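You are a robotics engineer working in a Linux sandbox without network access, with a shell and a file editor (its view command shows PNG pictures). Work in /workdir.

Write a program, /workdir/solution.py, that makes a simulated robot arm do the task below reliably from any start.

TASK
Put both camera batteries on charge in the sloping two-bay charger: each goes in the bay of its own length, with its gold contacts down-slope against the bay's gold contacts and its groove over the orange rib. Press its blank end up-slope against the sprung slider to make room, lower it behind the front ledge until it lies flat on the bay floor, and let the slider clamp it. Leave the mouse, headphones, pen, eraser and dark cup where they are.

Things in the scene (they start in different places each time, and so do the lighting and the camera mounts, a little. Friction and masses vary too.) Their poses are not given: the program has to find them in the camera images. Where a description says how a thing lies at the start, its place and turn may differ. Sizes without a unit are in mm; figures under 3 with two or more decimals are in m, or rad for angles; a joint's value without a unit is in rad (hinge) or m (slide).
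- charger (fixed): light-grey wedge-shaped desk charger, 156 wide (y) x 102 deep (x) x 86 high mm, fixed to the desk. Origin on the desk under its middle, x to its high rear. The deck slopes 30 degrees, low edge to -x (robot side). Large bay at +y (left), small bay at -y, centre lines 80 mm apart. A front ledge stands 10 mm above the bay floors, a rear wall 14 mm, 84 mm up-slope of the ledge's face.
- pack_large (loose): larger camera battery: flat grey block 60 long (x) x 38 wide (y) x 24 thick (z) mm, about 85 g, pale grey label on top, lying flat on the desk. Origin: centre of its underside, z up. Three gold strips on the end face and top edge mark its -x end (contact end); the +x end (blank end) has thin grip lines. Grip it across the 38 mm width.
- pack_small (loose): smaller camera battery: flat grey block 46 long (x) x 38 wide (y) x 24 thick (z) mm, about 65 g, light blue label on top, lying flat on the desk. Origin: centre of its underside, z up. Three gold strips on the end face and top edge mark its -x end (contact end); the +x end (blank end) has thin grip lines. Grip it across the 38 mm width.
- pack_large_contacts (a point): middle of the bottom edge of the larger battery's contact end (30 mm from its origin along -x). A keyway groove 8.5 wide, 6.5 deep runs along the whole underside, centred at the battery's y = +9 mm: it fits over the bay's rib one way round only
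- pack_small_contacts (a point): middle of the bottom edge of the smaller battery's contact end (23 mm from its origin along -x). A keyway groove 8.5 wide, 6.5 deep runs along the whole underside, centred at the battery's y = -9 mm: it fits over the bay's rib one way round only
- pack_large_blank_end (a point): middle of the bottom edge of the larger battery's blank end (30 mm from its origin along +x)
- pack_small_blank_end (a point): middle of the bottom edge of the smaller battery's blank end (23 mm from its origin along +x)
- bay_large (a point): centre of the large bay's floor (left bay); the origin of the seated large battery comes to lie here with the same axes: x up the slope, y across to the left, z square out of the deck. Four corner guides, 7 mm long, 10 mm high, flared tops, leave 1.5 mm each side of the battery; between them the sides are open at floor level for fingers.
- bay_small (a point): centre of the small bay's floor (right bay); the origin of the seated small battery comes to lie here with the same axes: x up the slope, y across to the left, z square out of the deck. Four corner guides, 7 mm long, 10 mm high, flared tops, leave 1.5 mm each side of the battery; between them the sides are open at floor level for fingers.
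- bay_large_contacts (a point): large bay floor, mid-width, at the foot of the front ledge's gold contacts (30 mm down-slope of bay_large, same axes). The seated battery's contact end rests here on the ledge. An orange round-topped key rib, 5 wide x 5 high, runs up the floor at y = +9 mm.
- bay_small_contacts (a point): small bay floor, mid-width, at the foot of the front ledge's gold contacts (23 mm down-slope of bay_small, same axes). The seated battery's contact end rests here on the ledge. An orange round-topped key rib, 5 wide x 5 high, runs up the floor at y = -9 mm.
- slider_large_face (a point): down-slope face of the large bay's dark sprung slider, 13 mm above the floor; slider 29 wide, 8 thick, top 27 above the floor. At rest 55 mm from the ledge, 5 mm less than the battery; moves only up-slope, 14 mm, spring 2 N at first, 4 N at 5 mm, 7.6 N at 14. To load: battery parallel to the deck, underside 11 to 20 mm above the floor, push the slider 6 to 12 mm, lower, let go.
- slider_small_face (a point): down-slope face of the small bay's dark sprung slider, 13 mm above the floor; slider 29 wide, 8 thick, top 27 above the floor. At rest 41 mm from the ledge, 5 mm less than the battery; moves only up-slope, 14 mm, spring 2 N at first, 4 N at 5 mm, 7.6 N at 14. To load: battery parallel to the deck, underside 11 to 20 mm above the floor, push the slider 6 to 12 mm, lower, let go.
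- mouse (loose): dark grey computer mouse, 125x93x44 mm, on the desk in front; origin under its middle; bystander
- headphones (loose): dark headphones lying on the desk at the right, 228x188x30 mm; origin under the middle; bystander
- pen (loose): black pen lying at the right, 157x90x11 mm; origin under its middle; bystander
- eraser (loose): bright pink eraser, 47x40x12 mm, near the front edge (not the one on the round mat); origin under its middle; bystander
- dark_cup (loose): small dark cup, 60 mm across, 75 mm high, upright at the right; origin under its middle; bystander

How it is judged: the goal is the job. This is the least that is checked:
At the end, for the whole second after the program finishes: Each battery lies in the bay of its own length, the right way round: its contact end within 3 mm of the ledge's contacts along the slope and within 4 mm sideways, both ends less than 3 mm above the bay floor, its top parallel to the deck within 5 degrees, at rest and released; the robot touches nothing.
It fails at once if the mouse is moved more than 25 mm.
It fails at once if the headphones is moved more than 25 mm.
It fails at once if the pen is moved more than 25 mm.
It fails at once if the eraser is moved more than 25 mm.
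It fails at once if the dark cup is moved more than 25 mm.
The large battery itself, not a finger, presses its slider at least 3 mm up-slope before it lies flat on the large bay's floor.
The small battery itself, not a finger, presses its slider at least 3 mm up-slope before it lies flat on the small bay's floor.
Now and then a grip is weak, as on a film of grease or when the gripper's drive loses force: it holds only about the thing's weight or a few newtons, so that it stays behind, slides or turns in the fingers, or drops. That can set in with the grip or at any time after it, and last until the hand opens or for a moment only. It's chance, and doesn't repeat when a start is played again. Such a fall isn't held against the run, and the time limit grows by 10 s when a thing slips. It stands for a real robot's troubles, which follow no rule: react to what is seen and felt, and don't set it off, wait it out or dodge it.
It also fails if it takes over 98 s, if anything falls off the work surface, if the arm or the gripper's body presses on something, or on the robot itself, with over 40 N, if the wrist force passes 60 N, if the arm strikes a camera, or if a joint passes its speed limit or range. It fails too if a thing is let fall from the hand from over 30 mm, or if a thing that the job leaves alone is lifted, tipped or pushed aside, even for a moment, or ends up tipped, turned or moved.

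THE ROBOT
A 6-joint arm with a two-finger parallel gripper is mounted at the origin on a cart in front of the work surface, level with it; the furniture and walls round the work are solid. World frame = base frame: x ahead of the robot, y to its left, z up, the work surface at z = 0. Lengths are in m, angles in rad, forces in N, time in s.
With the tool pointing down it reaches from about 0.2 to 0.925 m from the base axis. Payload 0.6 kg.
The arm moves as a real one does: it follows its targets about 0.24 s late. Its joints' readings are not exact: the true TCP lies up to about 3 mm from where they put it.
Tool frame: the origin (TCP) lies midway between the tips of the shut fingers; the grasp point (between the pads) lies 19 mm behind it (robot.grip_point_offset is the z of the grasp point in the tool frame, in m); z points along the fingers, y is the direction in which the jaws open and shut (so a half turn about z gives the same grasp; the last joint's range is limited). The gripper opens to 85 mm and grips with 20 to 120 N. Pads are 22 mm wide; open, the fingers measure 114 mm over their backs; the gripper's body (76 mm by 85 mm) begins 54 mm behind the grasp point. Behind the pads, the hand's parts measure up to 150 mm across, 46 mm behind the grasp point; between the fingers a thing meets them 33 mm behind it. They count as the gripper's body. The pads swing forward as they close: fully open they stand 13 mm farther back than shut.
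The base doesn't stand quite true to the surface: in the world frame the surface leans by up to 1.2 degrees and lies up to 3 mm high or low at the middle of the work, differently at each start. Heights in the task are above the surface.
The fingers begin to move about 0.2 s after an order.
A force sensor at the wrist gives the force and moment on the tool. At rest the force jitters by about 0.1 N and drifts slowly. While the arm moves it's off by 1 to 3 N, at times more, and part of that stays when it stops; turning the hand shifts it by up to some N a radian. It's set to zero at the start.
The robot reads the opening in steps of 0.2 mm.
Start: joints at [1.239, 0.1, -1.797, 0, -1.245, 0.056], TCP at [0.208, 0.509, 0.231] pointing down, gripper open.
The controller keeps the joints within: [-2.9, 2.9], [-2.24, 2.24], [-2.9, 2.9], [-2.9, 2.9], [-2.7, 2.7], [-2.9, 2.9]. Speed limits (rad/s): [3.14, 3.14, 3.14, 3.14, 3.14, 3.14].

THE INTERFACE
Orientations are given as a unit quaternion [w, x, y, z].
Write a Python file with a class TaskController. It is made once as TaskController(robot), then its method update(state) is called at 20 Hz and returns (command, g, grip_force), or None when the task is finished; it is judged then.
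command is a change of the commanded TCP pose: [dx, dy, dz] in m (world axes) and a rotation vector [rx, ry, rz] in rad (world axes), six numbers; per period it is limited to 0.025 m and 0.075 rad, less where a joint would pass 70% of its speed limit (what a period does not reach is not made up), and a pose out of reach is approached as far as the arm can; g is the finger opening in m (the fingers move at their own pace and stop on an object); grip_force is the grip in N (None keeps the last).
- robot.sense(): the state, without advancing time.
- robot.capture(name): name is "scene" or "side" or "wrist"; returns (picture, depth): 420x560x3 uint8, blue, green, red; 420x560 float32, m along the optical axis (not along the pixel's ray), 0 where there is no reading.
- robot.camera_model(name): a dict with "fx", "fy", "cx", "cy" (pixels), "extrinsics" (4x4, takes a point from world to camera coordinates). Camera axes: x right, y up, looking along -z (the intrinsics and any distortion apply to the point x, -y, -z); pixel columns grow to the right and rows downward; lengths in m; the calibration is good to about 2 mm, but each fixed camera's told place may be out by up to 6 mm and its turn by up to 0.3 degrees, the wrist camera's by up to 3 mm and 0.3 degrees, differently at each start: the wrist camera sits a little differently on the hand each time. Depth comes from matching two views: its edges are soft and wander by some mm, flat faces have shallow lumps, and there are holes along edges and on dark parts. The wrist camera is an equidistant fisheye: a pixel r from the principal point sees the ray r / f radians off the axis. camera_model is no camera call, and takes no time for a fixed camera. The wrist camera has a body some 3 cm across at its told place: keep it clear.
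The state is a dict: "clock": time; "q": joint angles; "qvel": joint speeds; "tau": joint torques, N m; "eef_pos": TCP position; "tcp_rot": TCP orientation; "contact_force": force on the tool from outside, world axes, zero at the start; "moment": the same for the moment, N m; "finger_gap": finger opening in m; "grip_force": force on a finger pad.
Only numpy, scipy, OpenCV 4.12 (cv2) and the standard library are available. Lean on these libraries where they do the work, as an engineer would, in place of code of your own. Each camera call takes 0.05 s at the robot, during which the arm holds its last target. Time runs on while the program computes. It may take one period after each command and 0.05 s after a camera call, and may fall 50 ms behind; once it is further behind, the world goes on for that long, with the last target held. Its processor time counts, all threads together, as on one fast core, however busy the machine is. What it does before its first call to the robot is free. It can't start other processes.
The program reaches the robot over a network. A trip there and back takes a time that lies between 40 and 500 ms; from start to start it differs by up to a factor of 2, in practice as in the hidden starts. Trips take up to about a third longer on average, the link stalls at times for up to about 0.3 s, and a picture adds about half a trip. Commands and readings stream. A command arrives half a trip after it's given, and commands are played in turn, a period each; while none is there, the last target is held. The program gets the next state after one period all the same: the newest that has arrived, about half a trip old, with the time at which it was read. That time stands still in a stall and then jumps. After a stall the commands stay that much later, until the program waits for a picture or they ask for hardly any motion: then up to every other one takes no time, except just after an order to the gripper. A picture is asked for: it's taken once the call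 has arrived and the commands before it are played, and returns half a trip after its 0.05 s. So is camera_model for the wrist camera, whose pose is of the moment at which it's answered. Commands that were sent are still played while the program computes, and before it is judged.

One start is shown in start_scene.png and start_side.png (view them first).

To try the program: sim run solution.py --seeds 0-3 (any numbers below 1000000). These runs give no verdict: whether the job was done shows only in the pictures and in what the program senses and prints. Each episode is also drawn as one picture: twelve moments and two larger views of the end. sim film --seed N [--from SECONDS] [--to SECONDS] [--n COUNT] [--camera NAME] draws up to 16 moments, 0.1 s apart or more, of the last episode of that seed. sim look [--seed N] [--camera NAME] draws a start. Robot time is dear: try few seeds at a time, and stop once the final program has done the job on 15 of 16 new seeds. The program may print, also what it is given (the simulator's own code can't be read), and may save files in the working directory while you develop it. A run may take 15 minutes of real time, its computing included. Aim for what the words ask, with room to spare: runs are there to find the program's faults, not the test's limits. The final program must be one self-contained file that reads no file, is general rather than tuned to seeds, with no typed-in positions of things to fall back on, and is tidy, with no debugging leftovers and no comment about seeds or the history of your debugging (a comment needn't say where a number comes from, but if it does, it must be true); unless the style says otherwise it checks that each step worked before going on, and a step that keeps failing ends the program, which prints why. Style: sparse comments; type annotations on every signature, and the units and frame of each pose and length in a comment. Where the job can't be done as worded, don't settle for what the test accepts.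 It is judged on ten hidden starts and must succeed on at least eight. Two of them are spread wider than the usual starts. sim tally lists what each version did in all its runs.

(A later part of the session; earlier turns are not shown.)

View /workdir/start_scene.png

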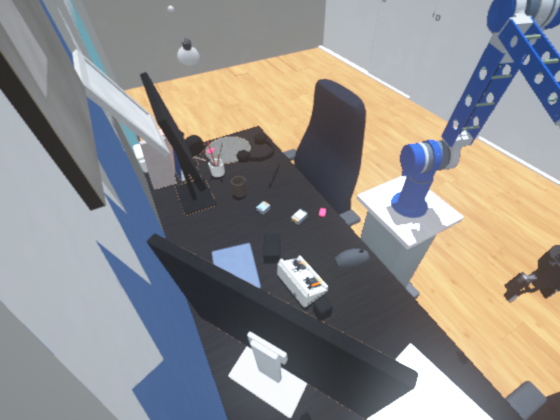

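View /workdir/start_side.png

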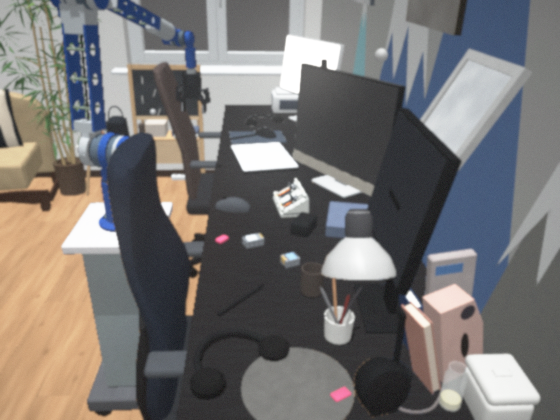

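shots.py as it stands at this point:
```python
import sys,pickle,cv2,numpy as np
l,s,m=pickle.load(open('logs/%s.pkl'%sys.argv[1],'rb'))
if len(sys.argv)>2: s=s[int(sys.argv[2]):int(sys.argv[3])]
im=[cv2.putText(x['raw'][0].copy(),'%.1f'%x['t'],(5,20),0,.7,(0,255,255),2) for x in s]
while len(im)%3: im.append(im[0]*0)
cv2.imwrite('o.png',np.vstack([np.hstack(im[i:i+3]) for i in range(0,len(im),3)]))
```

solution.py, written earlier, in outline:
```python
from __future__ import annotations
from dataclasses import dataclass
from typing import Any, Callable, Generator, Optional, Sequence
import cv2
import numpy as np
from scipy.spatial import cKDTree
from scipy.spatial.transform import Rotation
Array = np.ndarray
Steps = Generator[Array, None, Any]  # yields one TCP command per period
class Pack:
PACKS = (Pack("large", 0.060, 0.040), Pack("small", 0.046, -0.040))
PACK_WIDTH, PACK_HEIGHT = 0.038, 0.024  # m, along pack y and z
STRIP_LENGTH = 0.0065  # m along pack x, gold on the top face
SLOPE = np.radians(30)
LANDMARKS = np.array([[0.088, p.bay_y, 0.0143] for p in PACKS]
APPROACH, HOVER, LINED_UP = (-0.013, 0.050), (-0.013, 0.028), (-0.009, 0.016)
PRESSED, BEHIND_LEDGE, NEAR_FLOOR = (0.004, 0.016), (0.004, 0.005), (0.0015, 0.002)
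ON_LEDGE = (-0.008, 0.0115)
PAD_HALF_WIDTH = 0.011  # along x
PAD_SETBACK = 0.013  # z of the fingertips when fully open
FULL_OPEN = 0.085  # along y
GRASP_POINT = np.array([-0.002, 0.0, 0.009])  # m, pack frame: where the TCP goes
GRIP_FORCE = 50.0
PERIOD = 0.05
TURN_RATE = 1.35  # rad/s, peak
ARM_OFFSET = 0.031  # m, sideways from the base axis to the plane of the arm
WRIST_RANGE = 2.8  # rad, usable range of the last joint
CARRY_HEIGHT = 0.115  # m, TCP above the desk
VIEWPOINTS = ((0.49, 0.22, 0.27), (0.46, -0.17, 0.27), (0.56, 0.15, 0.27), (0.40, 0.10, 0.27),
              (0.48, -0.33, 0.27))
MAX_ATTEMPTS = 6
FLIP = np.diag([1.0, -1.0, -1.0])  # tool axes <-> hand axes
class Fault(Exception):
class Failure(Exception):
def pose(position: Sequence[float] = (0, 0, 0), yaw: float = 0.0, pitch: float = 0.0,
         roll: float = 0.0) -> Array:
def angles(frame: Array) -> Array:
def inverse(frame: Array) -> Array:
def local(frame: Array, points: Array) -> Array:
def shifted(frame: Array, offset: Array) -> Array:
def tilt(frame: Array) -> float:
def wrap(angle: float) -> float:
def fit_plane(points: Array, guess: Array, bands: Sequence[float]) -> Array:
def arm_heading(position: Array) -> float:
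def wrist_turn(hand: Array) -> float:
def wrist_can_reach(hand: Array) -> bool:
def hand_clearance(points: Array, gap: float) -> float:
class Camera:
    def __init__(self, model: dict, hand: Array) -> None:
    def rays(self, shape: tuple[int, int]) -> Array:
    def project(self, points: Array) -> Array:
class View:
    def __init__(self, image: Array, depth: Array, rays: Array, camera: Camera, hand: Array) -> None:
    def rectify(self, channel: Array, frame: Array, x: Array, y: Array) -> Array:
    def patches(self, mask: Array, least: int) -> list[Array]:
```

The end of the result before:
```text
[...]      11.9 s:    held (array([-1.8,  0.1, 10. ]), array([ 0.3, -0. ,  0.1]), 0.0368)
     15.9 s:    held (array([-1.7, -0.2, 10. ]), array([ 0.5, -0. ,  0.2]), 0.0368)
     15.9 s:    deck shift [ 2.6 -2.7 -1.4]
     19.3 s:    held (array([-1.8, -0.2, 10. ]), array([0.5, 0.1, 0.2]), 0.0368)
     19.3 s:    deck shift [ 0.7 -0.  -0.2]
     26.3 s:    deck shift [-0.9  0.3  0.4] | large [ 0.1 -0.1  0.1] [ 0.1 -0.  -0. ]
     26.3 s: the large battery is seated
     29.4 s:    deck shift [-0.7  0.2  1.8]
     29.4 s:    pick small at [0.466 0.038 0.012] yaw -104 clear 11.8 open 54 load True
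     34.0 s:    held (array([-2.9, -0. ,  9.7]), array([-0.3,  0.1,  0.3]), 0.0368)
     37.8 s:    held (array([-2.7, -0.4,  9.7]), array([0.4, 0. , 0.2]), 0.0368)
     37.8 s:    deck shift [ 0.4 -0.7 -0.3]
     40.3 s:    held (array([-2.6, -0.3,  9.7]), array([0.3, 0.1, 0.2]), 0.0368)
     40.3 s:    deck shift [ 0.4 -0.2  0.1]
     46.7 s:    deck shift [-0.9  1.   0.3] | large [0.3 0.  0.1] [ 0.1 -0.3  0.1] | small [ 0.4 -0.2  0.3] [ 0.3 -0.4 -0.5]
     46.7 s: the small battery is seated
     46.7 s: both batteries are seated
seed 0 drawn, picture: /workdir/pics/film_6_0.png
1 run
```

```bash
cd /workdir; python3 shots.py 9272; cat > tr.py <<'E'
import sys,pickle,numpy as np
from solution import *
np.set_printoptions(precision=1,suppress=True,linewidth=200)
l,s,m=pickle.load(open('logs/%s.pkl'%sys.argv[1],'rb'))
k=int(sys.argv[4]) if len(sys.argv)>4 else 2
for st,t,g,ch,d in l[::k]:
    if float(sys.argv[2])<st['clock']<float(sys.argv[3]):
        print('%.2f'%st['clock'],local(d,t[:3,3])*1e3,local(d,st['eef_pos'])*1e3,'F',st['contact_force']@d[:3,:3],'g %.1f %.0f'%(st['finger_gap']*1e3,st['grip_force']),'/'.join(ch[2:]))
E
python3 tr.py 9272 15.5 25.2; python3 tr.py 9272 40 45 2
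```

View /workdir/o.png

```text
15.54 [15.2 40.1 38. ] [18.5 -1.3 35.7] F [ 1.7 -1.3 -0.5] g 36.8 52 load/look_in_hand/look_in_hand/look/look/settle/wait
15.62 [15.2 40.1 38. ] [18.4 -1.3 35.7] F [ 1.8 -1.3 -0.5] g 36.8 52 load/look_in_hand/look_in_hand/look/look/settle/wait
16.09 [15.9  1.5 37.1] [15.9  1.4 37.1] F [ 1.8 -1.3 -0.4] g 36.8 52 load/move
16.18 [16.   2.2 36.9] [15.9  1.4 37.1] F [ 1.6 -1.4 -0.5] g 36.8 52 load/move
16.28 [16.1  4.1 36.3] [15.9  1.4 37.1] F [ 1.5 -1.3 -0.6] g 36.8 52 load/move
16.38 [16.4  7.  35.5] [15.9  1.3 37.1] F [ 1.6 -1.4 -0.4] g 36.8 52 load/move
16.48 [16.7 10.5 34.5] [16.2  1.4 36.9] F [ 1.8 -1.4 -0.7] g 36.8 52 load/move
16.58 [17.  14.2 33.4] [16.4  2.3 36.6] F [ 1.6 -1.3 -0.5] g 36.8 52 load/move
16.68 [17.4 17.8 32.4] [16.5  3.9 36.1] F [ 1.3 -1.3 -0.4] g 36.8 52 load/move
16.78 [17.7 21.5 31.3] [16.6  6.4 35.5] F [ 1.6 -1.4 -0.5] g 36.8 52 load/move
16.88 [18.  25.2 30.2] [16.9  9.6 34.7] F [ 2.3 -1.4 -0.7] g 36.8 52 load/move
16.99 [18.3 28.8 29.2] [17.1 13.2 33.6] F [ 1.9 -1.6 -0.5] g 36.8 52 load/move
17.06 [18.7 32.5 28.1] [17.3 15.6 32.9] F [ 2.2 -1.6 -0.3] g 36.8 52 load/move
17.18 [19.  35.8 27.2] [17.6 20.1 31.6] F [ 1.5 -1.3 -0.4] g 36.8 52 load/move
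17.27 [19.2 38.2 26.5] [17.9 23.4 30.7] F [ 1.9 -1.4 -0.6] g 36.8 52 load/move
17.38 [19.3 39.4 26.1] [18.3 27.4 29.5] F [ 1.7 -1.7 -0.9] g 36.8 52 load/move
17.48 [19.3 39.8 26. ] [18.6 31.  28.5] F [ 1.6 -1.3 -1.2] g 36.8 52 load/move
17.57 [19.3 39.8 26. ] [18.8 34.  27.6] F [ 1.2 -1.2 -0.8] g 36.8 52 load/move
17.68 [19.6 39.8 26. ] [19.  36.7 26.8] F [ 1.2 -1.3 -0.3] g 36.8 52 load/move
17.78 [20.6 39.8 26. ] [19.1 38.3 26.4] F [ 1.6 -1.4 -0.5] g 36.8 52 load/move
17.88 [22.4 39.8 26. ] [19.2 39.1 26.2] F [ 1.6 -1.3 -0.7] g 36.8 52 load/move
17.98 [24.6 39.8 26. ] [19.4 39.5 26.1] F [ 1.5 -1.3 -0.4] g 36.8 52 load/move
18.06 [27.  39.8 26. ] [19.7 39.7 26.1] F [ 1.7 -1.5 -0.7] g 36.8 52 load/move
18.17 [29.3 39.8 26. ] [20.8 40.2 26.3] F [ 1.7 -1.3 -0.6] g 36.8 52 load/move
18.28 [31.1 39.8 26. ] [22.6 40.3 26.3] F [ 1.9 -1.4 -0.8] g 36.8 52 load/move
18.38 [32.  39.8 26. ] [24.2 40.2 26.2] F [-0.3 -0.9  0.1] g 36.8 52 load/move
18.46 [32.3 39.8 26. ] [25.1 39.8 25.9] F [-1.  -1.3 -0.2] g 36.8 52 load/move
18.56 [32.3 39.8 26. ] [26.9 39.7 25.8] F [-1.7 -1.2  0.5] g 36.8 52 load/look_in_hand/look_in_hand/look/look/settle/wait
18.68 [32.3 39.8 26. ] [28.9 39.7 25.8] F [-2.2 -0.9 -0. ] g 36.8 52 load/look_in_hand/look_in_hand/look/look/settle/wait
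18.77 [32.3 39.8 26. ] [30.1 39.7 25.8] F [-2.8 -0.9  0.1] g 36.8 52 load/look_in_hand/look_in_hand/look/look/settle/wait
18.88 [32.3 39.8 26. ] [31.  39.7 25.8] F [-3.  -0.7 -0.2] g 36.8 52 load/look_in_hand/look_in_hand/look/look/settle/wait
18.98 [32.3 39.8 26. ] [31.4 39.7 25.9] F [-3.5 -1.  -0.5] g 36.8 52 load/look_in_hand/look_in_hand/look/look/settle/wait
19.41 [31.7 39.7 26.1] [31.4 39.7 26.1] F [-3.6 -0.9 -0.8] g 36.8 52 load/move
19.52 [32.2 39.8 26. ] [31.4 39.7 26.1] F [-3.4 -1.2 -1.1] g 36.8 52 load/move
19.60 [32.2 39.8 26. ] [31.4 39.7 26.1] F [-3.5 -1.  -0.9] g 36.8 52 load/move
19.71 [32.2 39.8 25.7] [31.5 39.7 26.1] F [-3.7 -0.8 -0.7] g 36.8 52 load/move
19.82 [32.2 39.8 25. ] [31.9 39.6 26.1] F [-3.9 -1.4 -1.1] g 36.8 52 load/move
19.92 [32.2 39.8 23.8] [32.2 39.6 26.1] F [-3.9 -1.8 -1.2] g 36.8 52 load/move
20.02 [32.2 39.8 22.4] [32.5 39.7 26. ] F [-4.1 -2.  -0. ] g 36.8 52 load/move
20.12 [32.2 39.8 20.9] [32.6 39.9 25.7] F [-4.1 -1.6  0.2] g 36.8 52 load/move
20.22 [32.2 39.8 19.4] [32.5 40.  25. ] F [-4.1 -1.4  0.4] g 36.8 52 load/move
20.32 [32.2 39.8 18. ] [32.4 39.9 24. ] F [-3.8 -1.4  0.2] g 36.8 52 load/move
20.43 [32.2 39.8 16.6] [32.4 40.  22.7] F [-4.  -1.5 -0.1] g 36.8 52 load/move
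20.49 [32.2 39.8 15.7] [32.4 40.  21.8] F [-4.2 -1.5  0.1] g 36.8 52 load/move
20.62 [32.2 39.8 15.2] [32.4 40.  20. ] F [-3.8 -1.3 -0.2] g 36.8 52 load/move
20.72 [32.2 39.8 15. ] [32.4 40.  18.6] F [-4.  -1.4 -0.1] g 36.8 52 load/move
20.81 [32.1 39.8 15. ] [32.4 40.  17.5] F [-4.1 -1.4  0.2] g 36.8 52 load/move
20.92 [31.7 39.8 14.5] [32.4 39.9 16.4] F [-4.2 -1.4  0.1] g 36.8 52 load/move
21.01 [30.9 39.8 13.5] [32.4 39.9 15.8] F [-4.1 -1.3  0.2] g 36.8 52 load/move
21.12 [30.1 39.8 12.6] [32.4 39.9 15.5] F [-4.  -1.1 -0. ] g 36.8 52 load/move
21.23 [29.7 39.8 12.1] [32.3 40.  15.2] F [-3.6 -1.6 -0.1] g 36.8 52 load/move
21.32 [29.7 39.8 12. ] [32.2 40.2 14.8] F [-3.8 -1.7 -0.1] g 36.8 52 load/settle/wait
21.43 [29.7 39.8 12. ] [32.1 40.5 14.1] F [-3.6 -1.3  0. ] g 36.8 52 load/settle/wait
21.52 [29.7 39.8 12. ] [31.7 40.6 13.5] F [-3.8 -1.1  0.1] g 36.8 52 load/settle/wait
21.62 [29.7 39.8 12. ] [31.2 40.6 12.9] F [-3.4 -1.1 -0. ] g 36.8 52 load/settle/wait
21.72 [29.7 39.8 12. ] [30.8 40.5 12.6] F [-3.1 -0.8 -0.1] g 36.8 52 load/settle/wait
21.82 [29.7 39.8 12. ] [30.6 40.3 12.4] F [-3.  -0.7 -0.1] g 36.8 52 load/touch
21.93 [29.7 39.8 12. ] [30.4 40.3 12.3] F [-3.1 -0.5  0.1] g 36.8 52 load/touch
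22.01 [29.7 39.8 11.9] [30.3 40.2 12.3] F [-3.  -0.5  0. ] g 36.8 52 load/touch
22.11 [29.7 39.8 11.6] [30.2 40.1 12.2] F [-3.  -0.6 -0.1] g 36.8 52 load/touch
22.15 [29.7 39.8 11.2] [30.2 40.1 12.2] F [-3.2 -0.5  0. ] g 36.8 52 load/touch
22.15 [29.7 39.8 10.8] [30.2 40.1 12.2] F [-3.2 -0.5  0. ] g 36.8 52 load/touch
22.42 [29.7 39.8 10.4] [30.  39.9 12. ] F [-2.9 -0.9  0.1] g 36.8 52 load/touch
22.52 [29.7 39.8 10. ] [29.9 39.9 11.9] F [-2.9 -1.   0.1] g 36.8 52 load/touch
22.62 [29.7 39.8  9.6] [29.9 39.9 11.8] F [-2.9 -1.2  0.1] g 36.8 52 load/touch
22.73 [29.7 39.8  9.2] [29.8 39.9 11.5] F [-2.9 -1.3 -0. ] g 36.8 52 load/touch
22.82 [29.7 39.8  8.8] [29.8 39.8 11.1] F [-2.8 -0.8 -0.3] g 36.8 52 load/touch
22.89 [29.7 39.8  8.5] [29.7 39.8 10.9] F [-2.6 -0.8  0.1] g 36.8 52 load/touch
23.02 [29.7 39.8  8.2] [29.6 39.7 10.3] F [-2.7 -1.1  0.2] g 36.8 52 load/touch
23.12 [29.7 39.8  8.1] [29.6 39.6  9.9] F [-2.7 -1.2  0.3] g 36.8 52 load/touch
23.19 [29.7 39.8  8.3] [29.6 39.6  9.7] F [-3.5 -1.8  4.7] g 36.8 53 load/touch/back_off
23.32 [29.6 39.6  9.5] [30.  39.8  9.6] F [-4.3 -2.6 10.3] g 36.8 54 load/touch/back_off
23.41 [29.6 39.6  9.7] [30.2 39.9  9.6] F [-4.7 -2.9 13.7] g 36.8 54 load/open/wait
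23.52 [29.6 39.6  9.7] [30.4 40.1  9.6] F [-5.1 -3.1 16.7] g 36.8 54 load/open/wait
23.62 [29.6 39.6  9.7] [30.4 40.1  9.6] F [-5.1 -3.3 16.2] g 36.8 54 load/open/wait
23.71 [29.6 39.6  9.7] [30.4 40.1  9.6] F [-5.2 -3.  13.9] g 36.8 54 load/open/wait
23.81 [29.6 39.6  9.7] [30.4 40.1  9.6] F [-3.5 -2.4  8.9] g 36.8 53 load/open/wait
23.93 [29.6 39.6 10.1] [31.3 40.4  9.7] F [ 2.2 -1.4  0. ] g 49.6 0 inspect/move
24.00 [29.6 39.6 15.1] [31.4 40.3  9.7] F [ 1.8 -1.5  0.1] g 50.0 0 inspect/move
24.06 [29.6 39.7 24.7] [31.3 40.3  9.7] F [ 1.9 -1.4 -0.1] g 50.0 0 inspect/move
24.06 [29.5 39.7 34.3] [31.3 40.3  9.7] F [ 1.9 -1.4 -0.1] g 50.0 0 inspect/move
24.31 [29.5 39.7 39.3] [30.8 39.6 10.1] F [ 2.1 -1.6 -0.1] g 50.0 0 inspect/move
24.43 [28.7 38.3 41.4] [30.5 39.5 11.1] F [ 2.3 -1.5  0.2] g 50.0 0 inspect/move
24.50 [20.3 24.8 58.5] [30.3 39.5 12.1] F [ 2.1 -1.7 -0.4] g 50.0 0 inspect/move
24.62 [ 8.9  6.3 82. ] [29.9 39.3 17.9] F [ 2.4 -1.2 -0.1] g 50.0 0 inspect/move
24.69 [ 5.  0. 90.] [30.  39.5 22.9] F [ 1.6 -1.2  0.1] g 50.0 0 inspect/move
24.82 [ 5.  0. 90.] [30.4 40.1 32.2] F [ 1.6 -1.5  0.1] g 50.0 0 inspect/look/look/settle/wait
24.93 [ 5.  0. 90.] [29.9 39.6 37.9] F [ 2.2 -0.7 -0.4] g 50.0 0 inspect/look/look/settle/wait
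25.02 [ 5.  0. 90.] [25.7 33.2 46.9] F [ 2.4 -0.9 -1.4] g 58.2 0 inspect/look/look/settle/wait
25.12 [ 5.  0. 90.] [19.2 22.4 61.2] F [ 1.6 -1.8 -0.3] g 71.3 0 inspect/look/look/settle/wait
40.38 [ 24.  -40.4  25.6] [ 23.7 -40.4  25.5] F [-3.7 -1.2 -1.2] g 36.8 53 load/move
40.49 [ 24.4 -40.3  25.7] [ 23.7 -40.4  25.5] F [-3.7 -1.3 -1.2] g 36.8 53 load/move
40.59 [ 24.4 -40.3  25.7] [ 23.8 -40.4  25.5] F [-3.8 -1.3 -1.2] g 36.8 53 load/move
40.68 [ 24.4 -40.3  25.4] [ 23.8 -40.4  25.5] F [-3.7 -1.3 -1. ] g 36.8 53 load/move
40.79 [ 24.4 -40.3  24.7] [ 24.1 -40.4  25.5] F [-3.8 -1.6 -1.1] g 36.8 53 load/move
40.89 [ 24.4 -40.3  23.5] [ 24.3 -40.4  25.5] F [-4.1 -1.8 -1.1] g 36.8 53 load/move
40.99 [ 24.4 -40.3  22.1] [ 24.5 -40.4  25.5] F [-4.1 -2.3 -0.8] g 36.8 53 load/move
41.09 [ 24.4 -40.3  20.6] [ 24.9 -40.1  25.5] F [-4.2 -2.5 -0.4] g 36.8 53 load/move
41.19 [ 24.4 -40.3  19.1] [ 25.2 -39.9  25.2] F [-4.3 -1.7 -0.1] g 36.8 53 load/move
41.28 [ 24.4 -40.3  17.7] [ 25.1 -39.7  24.4] F [-4.2 -1.3 -0.2] g 36.8 53 load/move
41.38 [ 24.4 -40.3  16.4] [ 24.9 -39.7  23.2] F [-4.1 -1.3 -0.2] g 36.8 53 load/move
41.48 [ 24.4 -40.3  15.4] [ 24.9 -39.7  21.8] F [-4.2 -0.8 -0.2] g 36.8 53 load/move
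41.59 [ 24.4 -40.3  14.9] [ 24.9 -39.7  20.3] F [-4.2 -1.5 -0. ] g 36.8 53 load/move
41.69 [ 24.4 -40.3  14.8] [ 24.9 -39.7  18.9] F [-4.2 -1.4  0.1] g 36.8 53 load/move
41.77 [ 24.3 -40.3  14.7] [ 24.9 -39.7  17.8] F [-4.3 -1.3  0. ] g 36.8 53 load/move
41.89 [ 23.9 -40.3  14.2] [ 24.9 -39.7  16.6] F [-4.3 -1.2  0.2] g 36.8 53 load/move
41.98 [ 23.1 -40.3  13.2] [ 24.9 -39.7  16. ] F [-4.  -1.3 -0.2] g 36.8 53 load/move
42.08 [ 22.3 -40.3  12.3] [ 24.9 -39.7  15.6] F [-4.  -1.3 -0.2] g 36.8 53 load/move
42.19 [ 21.9 -40.3  11.8] [ 24.9 -39.7  15.3] F [-4.  -1.4 -0.2] g 36.8 53 load/move
42.28 [ 21.9 -40.3  11.7] [ 24.9 -39.5  15. ] F [-3.9 -1.7 -0.2] g 36.8 53 load/settle/wait
42.38 [ 21.9 -40.3  11.7] [ 24.8 -39.2  14.3] F [-4.2 -1.7  0. ] g 36.8 53 load/settle/wait
42.49 [ 21.9 -40.3  11.7] [ 24.3 -39.1  13.6] F [-3.8 -1.6  0.1] g 36.8 53 load/settle/wait
42.58 [ 21.9 -40.3  11.7] [ 24.  -39.   13.1] F [-3.8 -1.5  0. ] g 36.8 53 load/settle/wait
42.67 [ 21.9 -40.3  11.7] [ 23.8 -39.   12.9] F [-3.5 -1.2  0.1] g 36.8 53 load/settle/wait
42.78 [ 21.9 -40.3  11.7] [ 23.4 -39.1  12.6] F [-3.3 -0.9 -0. ] g 36.8 53 load/settle/wait
42.89 [ 21.9 -40.3  11.7] [ 23.  -39.3  12.3] F [-3.2 -0.6 -0. ] g 36.8 53 load/touch
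42.99 [ 21.9 -40.3  11.7] [ 22.8 -39.5  12.2] F [-3.2 -0.4 -0.1] g 36.8 53 load/touch
43.09 [ 21.9 -40.3  11.5] [ 22.6 -39.6  12.1] F [-3.  -0.7  0. ] g 36.8 53 load/touch
43.17 [ 21.9 -40.3  11.2] [ 22.5 -39.7  12. ] F [-2.8 -0.6 -0.2] g 36.8 53 load/touch
43.29 [ 21.9 -40.3  10.8] [ 22.4 -39.8  11.9] F [-3.  -0.7 -0. ] g 36.8 53 load/touch
43.38 [ 21.9 -40.3  10.4] [ 22.3 -39.9  11.8] F [-3.2 -0.4 -0.1] g 36.8 53 load/touch
43.49 [ 21.9 -40.3  10. ] [ 22.3 -40.1  11.6] F [-3.  -0.7 -0. ] g 36.8 53 load/touch
43.59 [ 21.9 -40.3   9.7] [ 22.2 -40.3  11.3] F [-3.2 -0.9 -0.1] g 36.8 53 load/touch
43.68 [ 21.9 -40.3   9.3] [ 22.1 -40.4  11. ] F [-3.2 -1.2  0.1] g 36.8 53 load/touch
43.79 [ 21.9 -40.3   8.9] [ 22.  -40.4  10.6] F [-3.  -1.3  0. ] g 36.8 53 load/touch
43.88 [ 21.9 -40.3   8.5] [ 22.  -40.4  10.3] F [-2.8 -1.4 -0.1] g 36.8 53 load/touch
43.88 [ 21.9 -40.3   8.2] [ 22.  -40.4  10.3] F [-2.8 -1.4 -0.1] g 36.8 53 load/touch
44.09 [ 21.9 -40.4   9. ] [ 22.  -40.4   9.9] F [-4.9 -2.  13.2] g 36.8 54 load/touch/back_off
44.16 [ 22.  -40.4   9.9] [ 22.1 -40.4   9.9] F [-4.8 -2.4 15.6] g 36.8 55 load/touch/back_off
44.29 [ 22.  -40.4   9.9] [ 22.4 -40.3   9.8] F [-5.5 -3.  21.9] g 36.8 55 load/open/wait
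44.38 [ 22.  -40.4   9.9] [ 22.6 -40.2   9.8] F [-6.  -3.5 23.8] g 36.8 56 load/open/wait
44.47 [ 22.  -40.4   9.9] [ 22.6 -40.2   9.8] F [-5.9 -3.5 23.7] g 36.8 56 load/open/wait
44.59 [ 22.  -40.4   9.9] [ 22.6 -40.2   9.9] F [-3.8 -2.8 14.4] g 36.8 54 load/open/wait
44.68 [ 22.  -40.4   9.9] [ 22.5 -40.1   9.8] F [ 0.6 -2.5 -0.7] g 39.2 0 load/open/wait
44.79 [ 22.  -40.4  10.7] [ 23.8 -39.5  10. ] F [ 2.2 -1.3  0.1] g 49.9 0 inspect/move
44.89 [ 21.9 -40.4  18.9] [ 23.6 -39.6  10. ] F [ 1.9 -1.5  0.2] g 50.0 0 inspect/move
44.99 [ 21.9 -40.3  30.9] [ 23.6 -39.7  10. ] F [ 2.  -1.4  0. ] g 50.0 0 inspect/move
```

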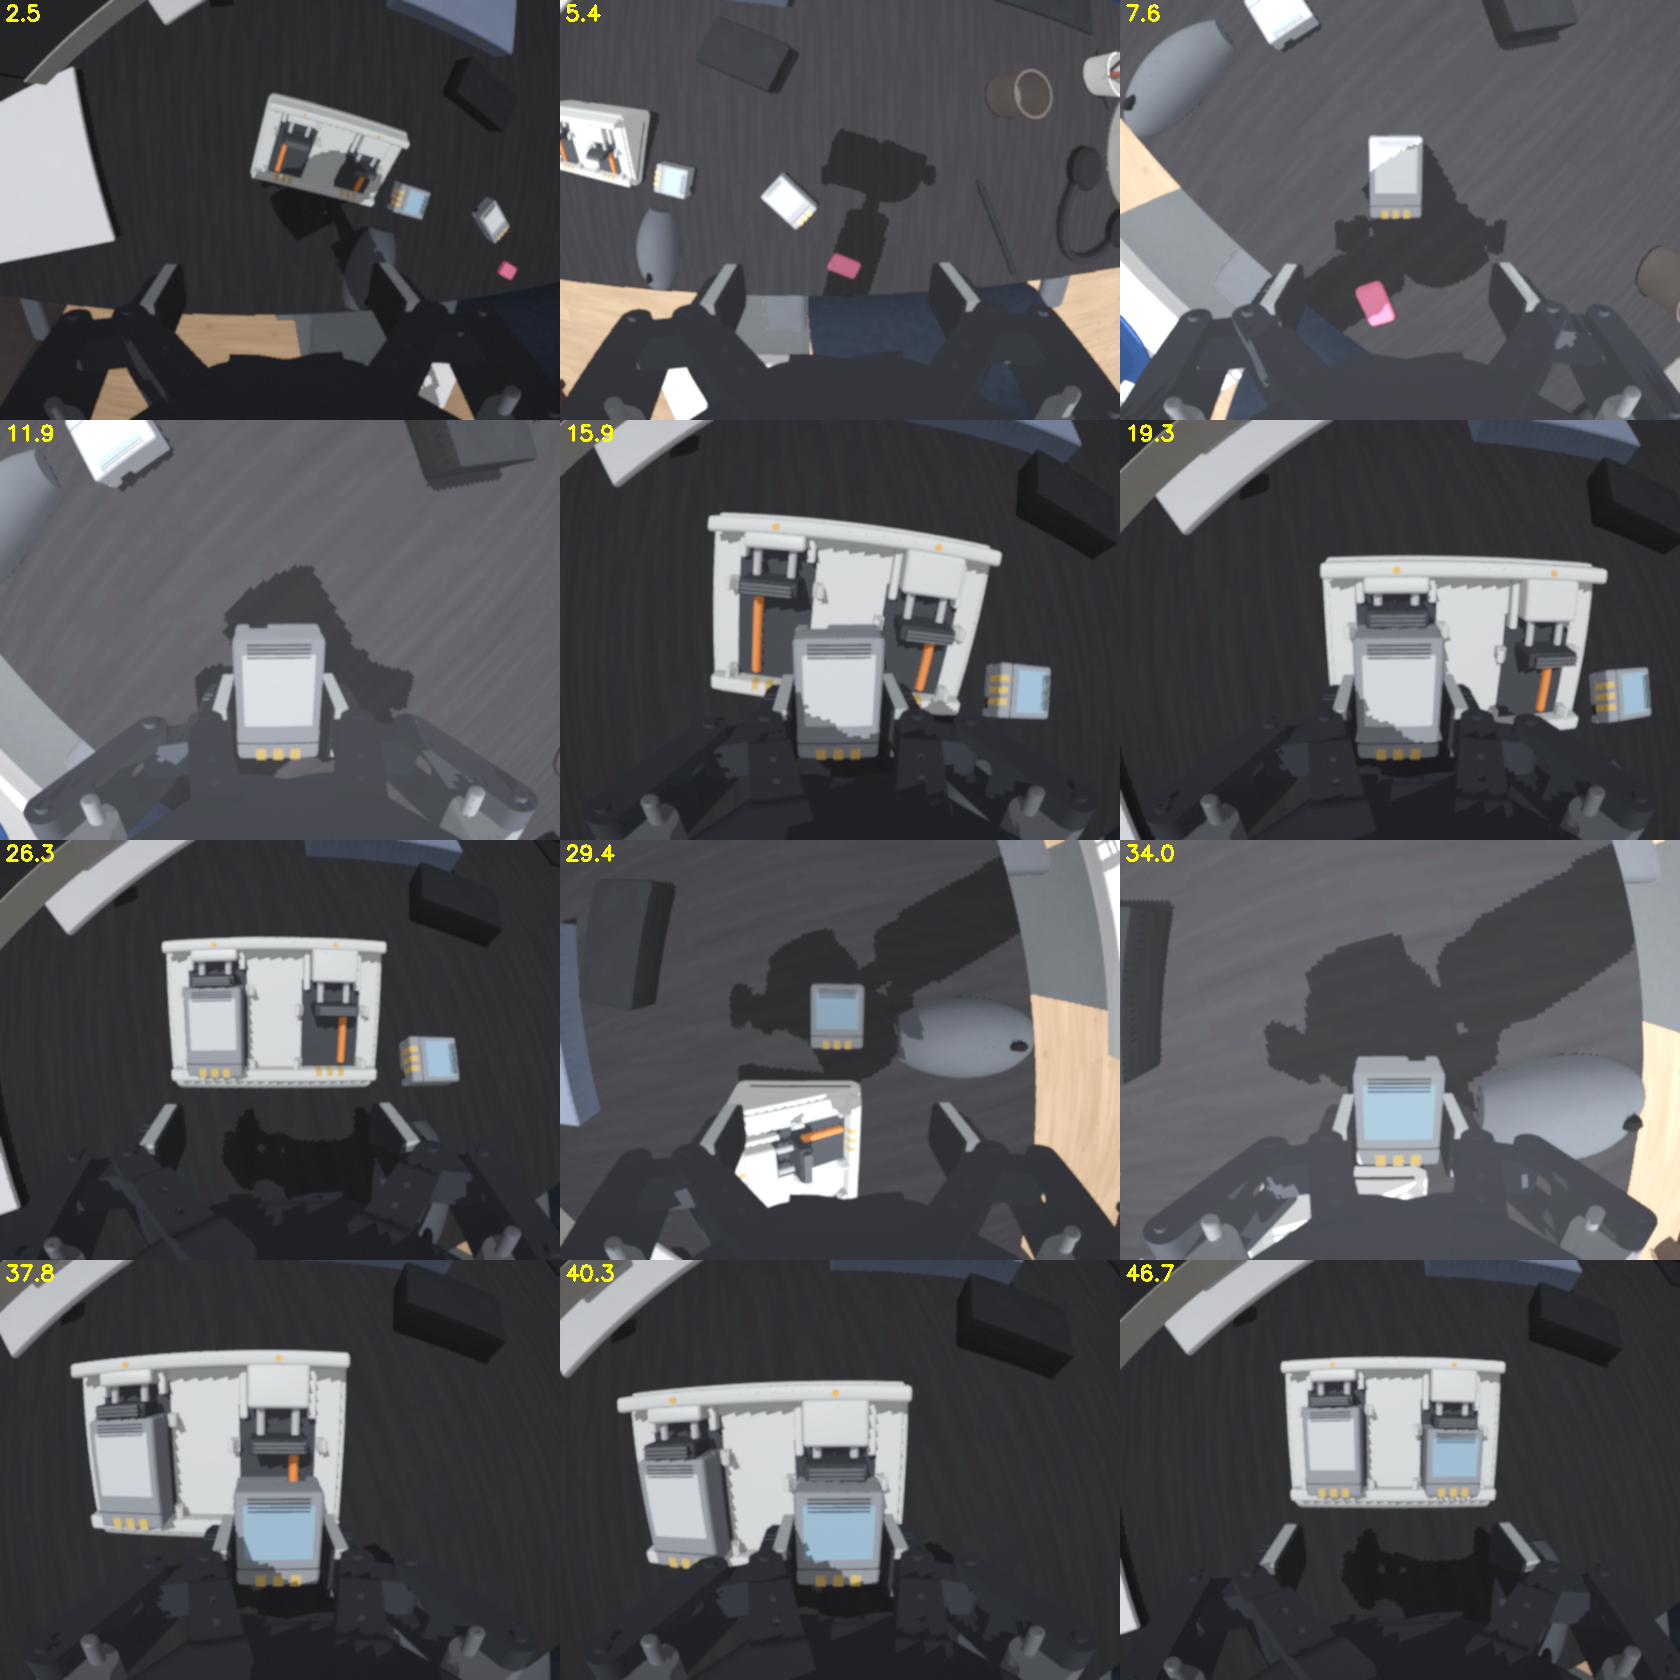

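```bash
cd /workdir; cat > kin.py <<'E'
import pickle,numpy as np
from scipy.spatial.transform import Rotation as R
from scipy.optimize import least_squares
np.set_printoptions(precision=4,suppress=True,linewidth=200)
l,s,m=pickle.load(open('logs/9272.pkl','rb'))
S=[x[0] for x in l]
q=np.array([x['q'] for x in S]);p=np.array([x['eef_pos'] for x in S]);r=R.from_quat([x['tcp_rot'] for x in S],scalar_first=True)
import itertools
def rot(a,v): return R.from_euler(a,v)
best=[]
for sg in itertools.product((1,-1),repeat=5):
    Rr=rot('z',q[:,0])*rot('y',sg[0]*q[:,1]+sg[1]*q[:,2])*rot('z',sg[2]*q[:,3])*rot('y',sg[3]*q[:,4])*rot('z',sg[4]*q[:,5])
    e=Rr.inv()*r;best.append(((e*e.mean().inv()).magnitude().max(),sg,e.mean().as_rotvec()))
best.sort(key=lambda b:b[0]);print(best[:3]);sg=best[0][1]
F=[rot('z',q[:,0])];F.append(F[-1]*rot('y',sg[0]*q[:,1]));F.append(F[-1]*rot('y',sg[1]*q[:,2]));F.append(F[-1]*rot('z',sg[2]*q[:,3]));F.append(F[-1]*rot('y',sg[3]*q[:,4]));F.append(F[-1]*rot('z',sg[4]*q[:,5]))
cols=[(0,0),(0,1),(0,2),(1,0),(1,2),(2,0),(2,2),(3,0),(3,1),(4,0),(4,2),(5,0),(5,1)]
A=np.stack([F[i].as_matrix()[:,:,j].ravel() for i,j in cols],1);c=np.linalg.lstsq(A,p.ravel(),rcond=None)[0]
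print(dict(zip(cols,c.round(4))),abs(A@c-p.ravel()).max())
for x in l:
    if 12<x[0]['clock']<15.5: print(round(x[0]['clock'],2),x[0]['q'],x[0]['qvel'].round(1))
E
python3 kin.py
```

```text
[(np.float64(6.497403378111122e-16), (1, -1, 1, -1, 1), array([-0.    , -0.    ,  3.1416])), (np.float64(0.3932546056703518), (-1, -1, 1, -1, 1), array([ 0.0243, -0.0634,  3.1305])), (np.float64(0.59444612343268), (-1, 1, 1, 1, 1), array([-0.8748,  0.0328,  3.0172]))]
{(0, 0): np.float64(-0.0), (0, 1): np.float64(0.0109), (0, 2): np.float64(0.2488), (1, 0): np.float64(0.0), (1, 2): np.float64(0.457), (2, 0): np.float64(-0.0), (2, 2): np.float64(0.5316), (3, 0): np.float64(0.0), (3, 1): np.float64(-0.0418), (4, 0): np.float64(0.0), (4, 2): np.float64(0.3019), (5, 0): np.float64(-0.0), (5, 1): np.float64(0.0)} 1.1293049828609014e-15
12.04 [-0.2155  0.1337 -2.1908  0.0228 -0.8198 -1.0245] [-0. -0.  0. -0. -0.  0.]
12.07 [-0.2155  0.1337 -2.1908  0.0228 -0.8198 -1.0244] [-0. -0. -0. -0. -0.  0.]
12.14 [-0.2155  0.133  -2.1907  0.0228 -0.8209 -1.0244] [-0. -0.  0.  0. -0. -0.]
12.18 [-0.2156  0.1318 -2.1904  0.0227 -0.8229 -1.0244] [-0.  -0.1  0.   0.  -0.1  0. ]
12.24 [-0.2158  0.1245 -2.1885  0.0226 -0.8339 -1.0243] [-0.  -0.2  0.  -0.  -0.2  0. ]
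12.28 [-0.2161  0.1156 -2.1858  0.0224 -0.8467 -1.0242] [-0.  -0.3  0.1 -0.  -0.4  0. ]
12.33 [-0.2164  0.1008 -2.1807  0.022  -0.867  -1.024 ] [-0.  -0.3  0.1 -0.  -0.4  0. ]
12.38 [-0.2169  0.083  -2.1737  0.0215 -0.891  -1.0238] [-0.  -0.4  0.2 -0.  -0.5  0. ]
12.43 [-0.2173  0.0644 -2.1657  0.021  -0.9159 -1.0236] [-0.  -0.4  0.2 -0.  -0.5  0. ]
12.48 [-0.2177  0.0474 -2.158   0.0206 -0.9383 -1.0235] [-0.  -0.3  0.1 -0.  -0.4  0. ]
12.53 [-0.218   0.0338 -2.1517  0.0203 -0.9561 -1.0232] [-0.  -0.2  0.1 -0.  -0.3  0. ]
12.58 [-0.2181  0.0239 -2.1473  0.0203 -0.9691 -1.0225] [ 0.  -0.2  0.1 -0.  -0.2  0. ]
12.63 [-0.218   0.0172 -2.1448  0.0203 -0.978  -1.0205] [ 0.  -0.1  0.   0.  -0.1  0.1]
12.68 [-0.2175  0.0132 -2.144   0.0208 -0.983  -1.0169] [ 0.  -0.1  0.   0.  -0.1  0.1]
12.75 [-0.2133  0.0071 -2.1443  0.0265 -0.9869 -1.0031] [ 0.1 -0.1 -0.   0.1 -0.   0.3]
12.79 [-0.2086  0.0034 -2.1457  0.0318 -0.9866 -0.9896] [ 0.1 -0.1 -0.1  0.1  0.   0.4]
12.84 [-0.2002 -0.0023 -2.1492  0.0401 -0.9836 -0.9668] [ 0.2 -0.1 -0.1  0.2  0.1  0.5]
12.88 [-0.1927 -0.007  -2.1527  0.0469 -0.9796 -0.9473] [ 0.2 -0.2 -0.1  0.2  0.1  0.6]
12.93 [-0.1794 -0.015  -2.1591  0.058  -0.9715 -0.9136] [ 0.3 -0.2 -0.1  0.2  0.2  0.7]
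12.96 [-0.169  -0.021  -2.1641  0.0657 -0.9646 -0.887 ] [ 0.3 -0.2 -0.2  0.2  0.2  0.8]
13.04 [-0.1355 -0.039  -2.1802  0.0854 -0.9402 -0.8042] [ 0.5 -0.2 -0.2  0.2  0.4  1.1]
13.09 [-0.1102 -0.0515 -2.1919  0.096  -0.9206 -0.7433] [ 0.5 -0.3 -0.2  0.2  0.4  1.2]
13.14 [-0.0811 -0.0649 -2.2049  0.1038 -0.8977 -0.6744] [ 0.6 -0.3 -0.3  0.1  0.5  1.4]
13.19 [-0.0482 -0.0786 -2.2187  0.1077 -0.8717 -0.5975] [ 0.7 -0.3 -0.3  0.   0.5  1.5]
13.24 [-0.012  -0.092  -2.2329  0.1071 -0.8432 -0.5128] [ 0.8 -0.3 -0.3 -0.1  0.6  1.7]
13.27 [ 0.0073 -0.0984 -2.2401  0.1048 -0.8282 -0.4678] [ 0.8 -0.3 -0.3 -0.1  0.6  1.7]
13.31 [ 0.0407 -0.1085 -2.2518  0.0964 -0.8029 -0.3895] [ 0.8 -0.2 -0.3 -0.3  0.6  1.8]
13.39 [ 0.11   -0.1251 -2.2735  0.0648 -0.7528 -0.2237] [ 0.8 -0.2 -0.2 -0.5  0.6  1.9]
13.43 [ 0.145  -0.1312 -2.2831  0.0424 -0.7292 -0.1374] [ 0.8 -0.1 -0.2 -0.6  0.6  2. ]
13.48 [ 0.1866 -0.1365 -2.2934  0.0098 -0.7029 -0.0321] [ 0.8 -0.1 -0.2 -0.7  0.5  2. ]
13.53 [ 0.2273 -0.1395 -2.3023 -0.0283 -0.6793  0.0748] [ 0.8 -0.  -0.2 -0.8  0.4  2. ]
13.58 [ 0.2671 -0.1404 -2.3097 -0.0711 -0.6587  0.1827] [ 0.8  0.  -0.1 -0.9  0.4  2. ]
13.63 [ 0.3056 -0.1398 -2.3158 -0.118  -0.6415  0.2913] [ 0.8  0.  -0.1 -1.   0.3  2.1]
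13.69 [ 0.3493 -0.1365 -2.3208 -0.1769 -0.6257  0.4185] [ 0.7  0.1 -0.1 -1.   0.2  2.1]
13.74 [ 0.3857 -0.1313 -2.3236 -0.23   -0.6159  0.5273] [ 0.7  0.1 -0.  -1.1  0.2  2. ]
13.79 [ 0.4203 -0.1245 -2.3249 -0.2832 -0.6094  0.6323] [ 0.7  0.1 -0.  -1.   0.1  1.9]
13.85 [ 0.4566 -0.1154 -2.325  -0.3405 -0.6053  0.7427] [ 0.6  0.2  0.  -0.9  0.   1.6]
13.89 [ 0.4787 -0.1091 -2.3251 -0.3757 -0.6039  0.8101] [ 0.5  0.1  0.  -0.8  0.   1.4]
13.94 [ 0.5004 -0.1024 -2.3248 -0.4102 -0.6035  0.8766] [ 0.4  0.1  0.  -0.6  0.   1.1]
13.97 [ 0.5119 -0.0986 -2.3244 -0.4286 -0.6035  0.9122] [ 0.3  0.1  0.  -0.5  0.   0.9]
14.04 [ 0.5287 -0.0928 -2.3235 -0.4561 -0.6034  0.9656] [ 0.2  0.1  0.  -0.3  0.   0.6]
14.07 [ 0.5332 -0.0909 -2.3234 -0.4641 -0.6028  0.9811] [ 0.2  0.1  0.  -0.3  0.   0.6]
14.14 [ 0.5423 -0.083  -2.3241 -0.4859 -0.5957  1.0199] [ 0.1  0.1 -0.  -0.3  0.2  0.4]
14.2 [ 0.5461 -0.073  -2.3272 -0.5037 -0.5838  1.0462] [ 0.   0.2 -0.1 -0.3  0.2  0.4]
14.22 [ 0.5472 -0.068  -2.3292 -0.5111 -0.5782  1.0563] [ 0.   0.2 -0.1 -0.3  0.2  0.4]
14.29 [ 0.549  -0.0554 -2.3346 -0.5277 -0.5648  1.0786] [ 0.   0.2 -0.1 -0.2  0.2  0.3]
14.34 [ 0.5494 -0.0474 -2.3378 -0.5373 -0.5565  1.0911] [ 0.   0.1 -0.1 -0.2  0.2  0.2]
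14.38 [ 0.5494 -0.0414 -2.3396 -0.5442 -0.55    1.0996] [-0.   0.1 -0.  -0.2  0.2  0.2]
14.44 [ 0.5487 -0.0328 -2.3409 -0.5533 -0.5405  1.1094] [-0.   0.2 -0.  -0.2  0.2  0.1]
14.47 [ 0.5476 -0.0275 -2.3412 -0.5584 -0.5349  1.1145] [-0.   0.2 -0.  -0.2  0.2  0.1]
14.53 [ 0.5453 -0.0187 -2.3413 -0.5662 -0.5261  1.1215] [-0.1  0.2  0.  -0.2  0.2  0.1]
14.59 [ 0.5415 -0.0064 -2.3412 -0.5764 -0.5146  1.13  ] [-0.1  0.2  0.  -0.1  0.2  0.1]
14.64 [ 0.5386  0.0022 -2.3413 -0.5829 -0.5072  1.1353] [-0.1  0.2 -0.  -0.1  0.1  0.1]
14.69 [ 0.5362  0.0091 -2.3413 -0.5881 -0.5013  1.1395] [-0.   0.1 -0.  -0.1  0.1  0.1]
14.73 [ 0.5346  0.0134 -2.3413 -0.5913 -0.4976  1.1422] [-0.   0.1  0.  -0.1  0.1  0.1]
14.79 [ 0.5331  0.0174 -2.3411 -0.5945 -0.494   1.1448] [-0.   0.1  0.  -0.   0.1  0. ]
14.84 [ 0.5322  0.0195 -2.3408 -0.5964 -0.4918  1.1464] [-0.  0.  0. -0.  0.  0.]
14.88 [ 0.5317  0.0206 -2.3405 -0.5976 -0.4905  1.1473] [-0.  0.  0. -0.  0.  0.]
14.93 [ 0.5314  0.0213 -2.3403 -0.5984 -0.4895  1.148 ] [-0.  0.  0. -0.  0.  0.]
14.97 [ 0.5312  0.0219 -2.3401 -0.5991 -0.4887  1.1485] [-0.  0.  0. -0.  0.  0.]
15.03 [ 0.531   0.0223 -2.34   -0.5996 -0.4881  1.1489] [-0.  0.  0. -0.  0.  0.]
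15.09 [ 0.5309  0.0227 -2.3399 -0.6    -0.4877  1.1492] [-0.  0.  0. -0.  0.  0.]
15.14 [ 0.5309  0.0229 -2.3398 -0.6002 -0.4875  1.1493] [-0.  0.  0. -0.  0.  0.]
15.19 [ 0.5309  0.023  -2.3398 -0.6003 -0.4874  1.1494] [-0.  0.  0. -0.  0.  0.]
15.22 [ 0.5309  0.0231 -2.3398 -0.6004 -0.4873  1.1495] [-0.  0.  0. -0. -0.  0.]
15.28 [ 0.5308  0.0233 -2.3398 -0.6004 -0.4872  1.1495] [ 0.  0. -0. -0.  0.  0.]
15.32 [ 0.5308  0.0234 -2.3398 -0.6005 -0.4872  1.1495] [-0.  0. -0.  0.  0. -0.]
15.37 [ 0.5308  0.0234 -2.3398 -0.6005 -0.4872  1.1496] [ 0.  0.  0. -0.  0.  0.]
15.44 [ 0.5308  0.0235 -2.3398 -0.6005 -0.4871  1.1496] [-0.  0.  0.  0.  0.  0.]
15.48 [ 0.5308  0.0236 -2.3398 -0.6005 -0.4871  1.1496] [-0.  0.  0. -0. -0. -0.]
```

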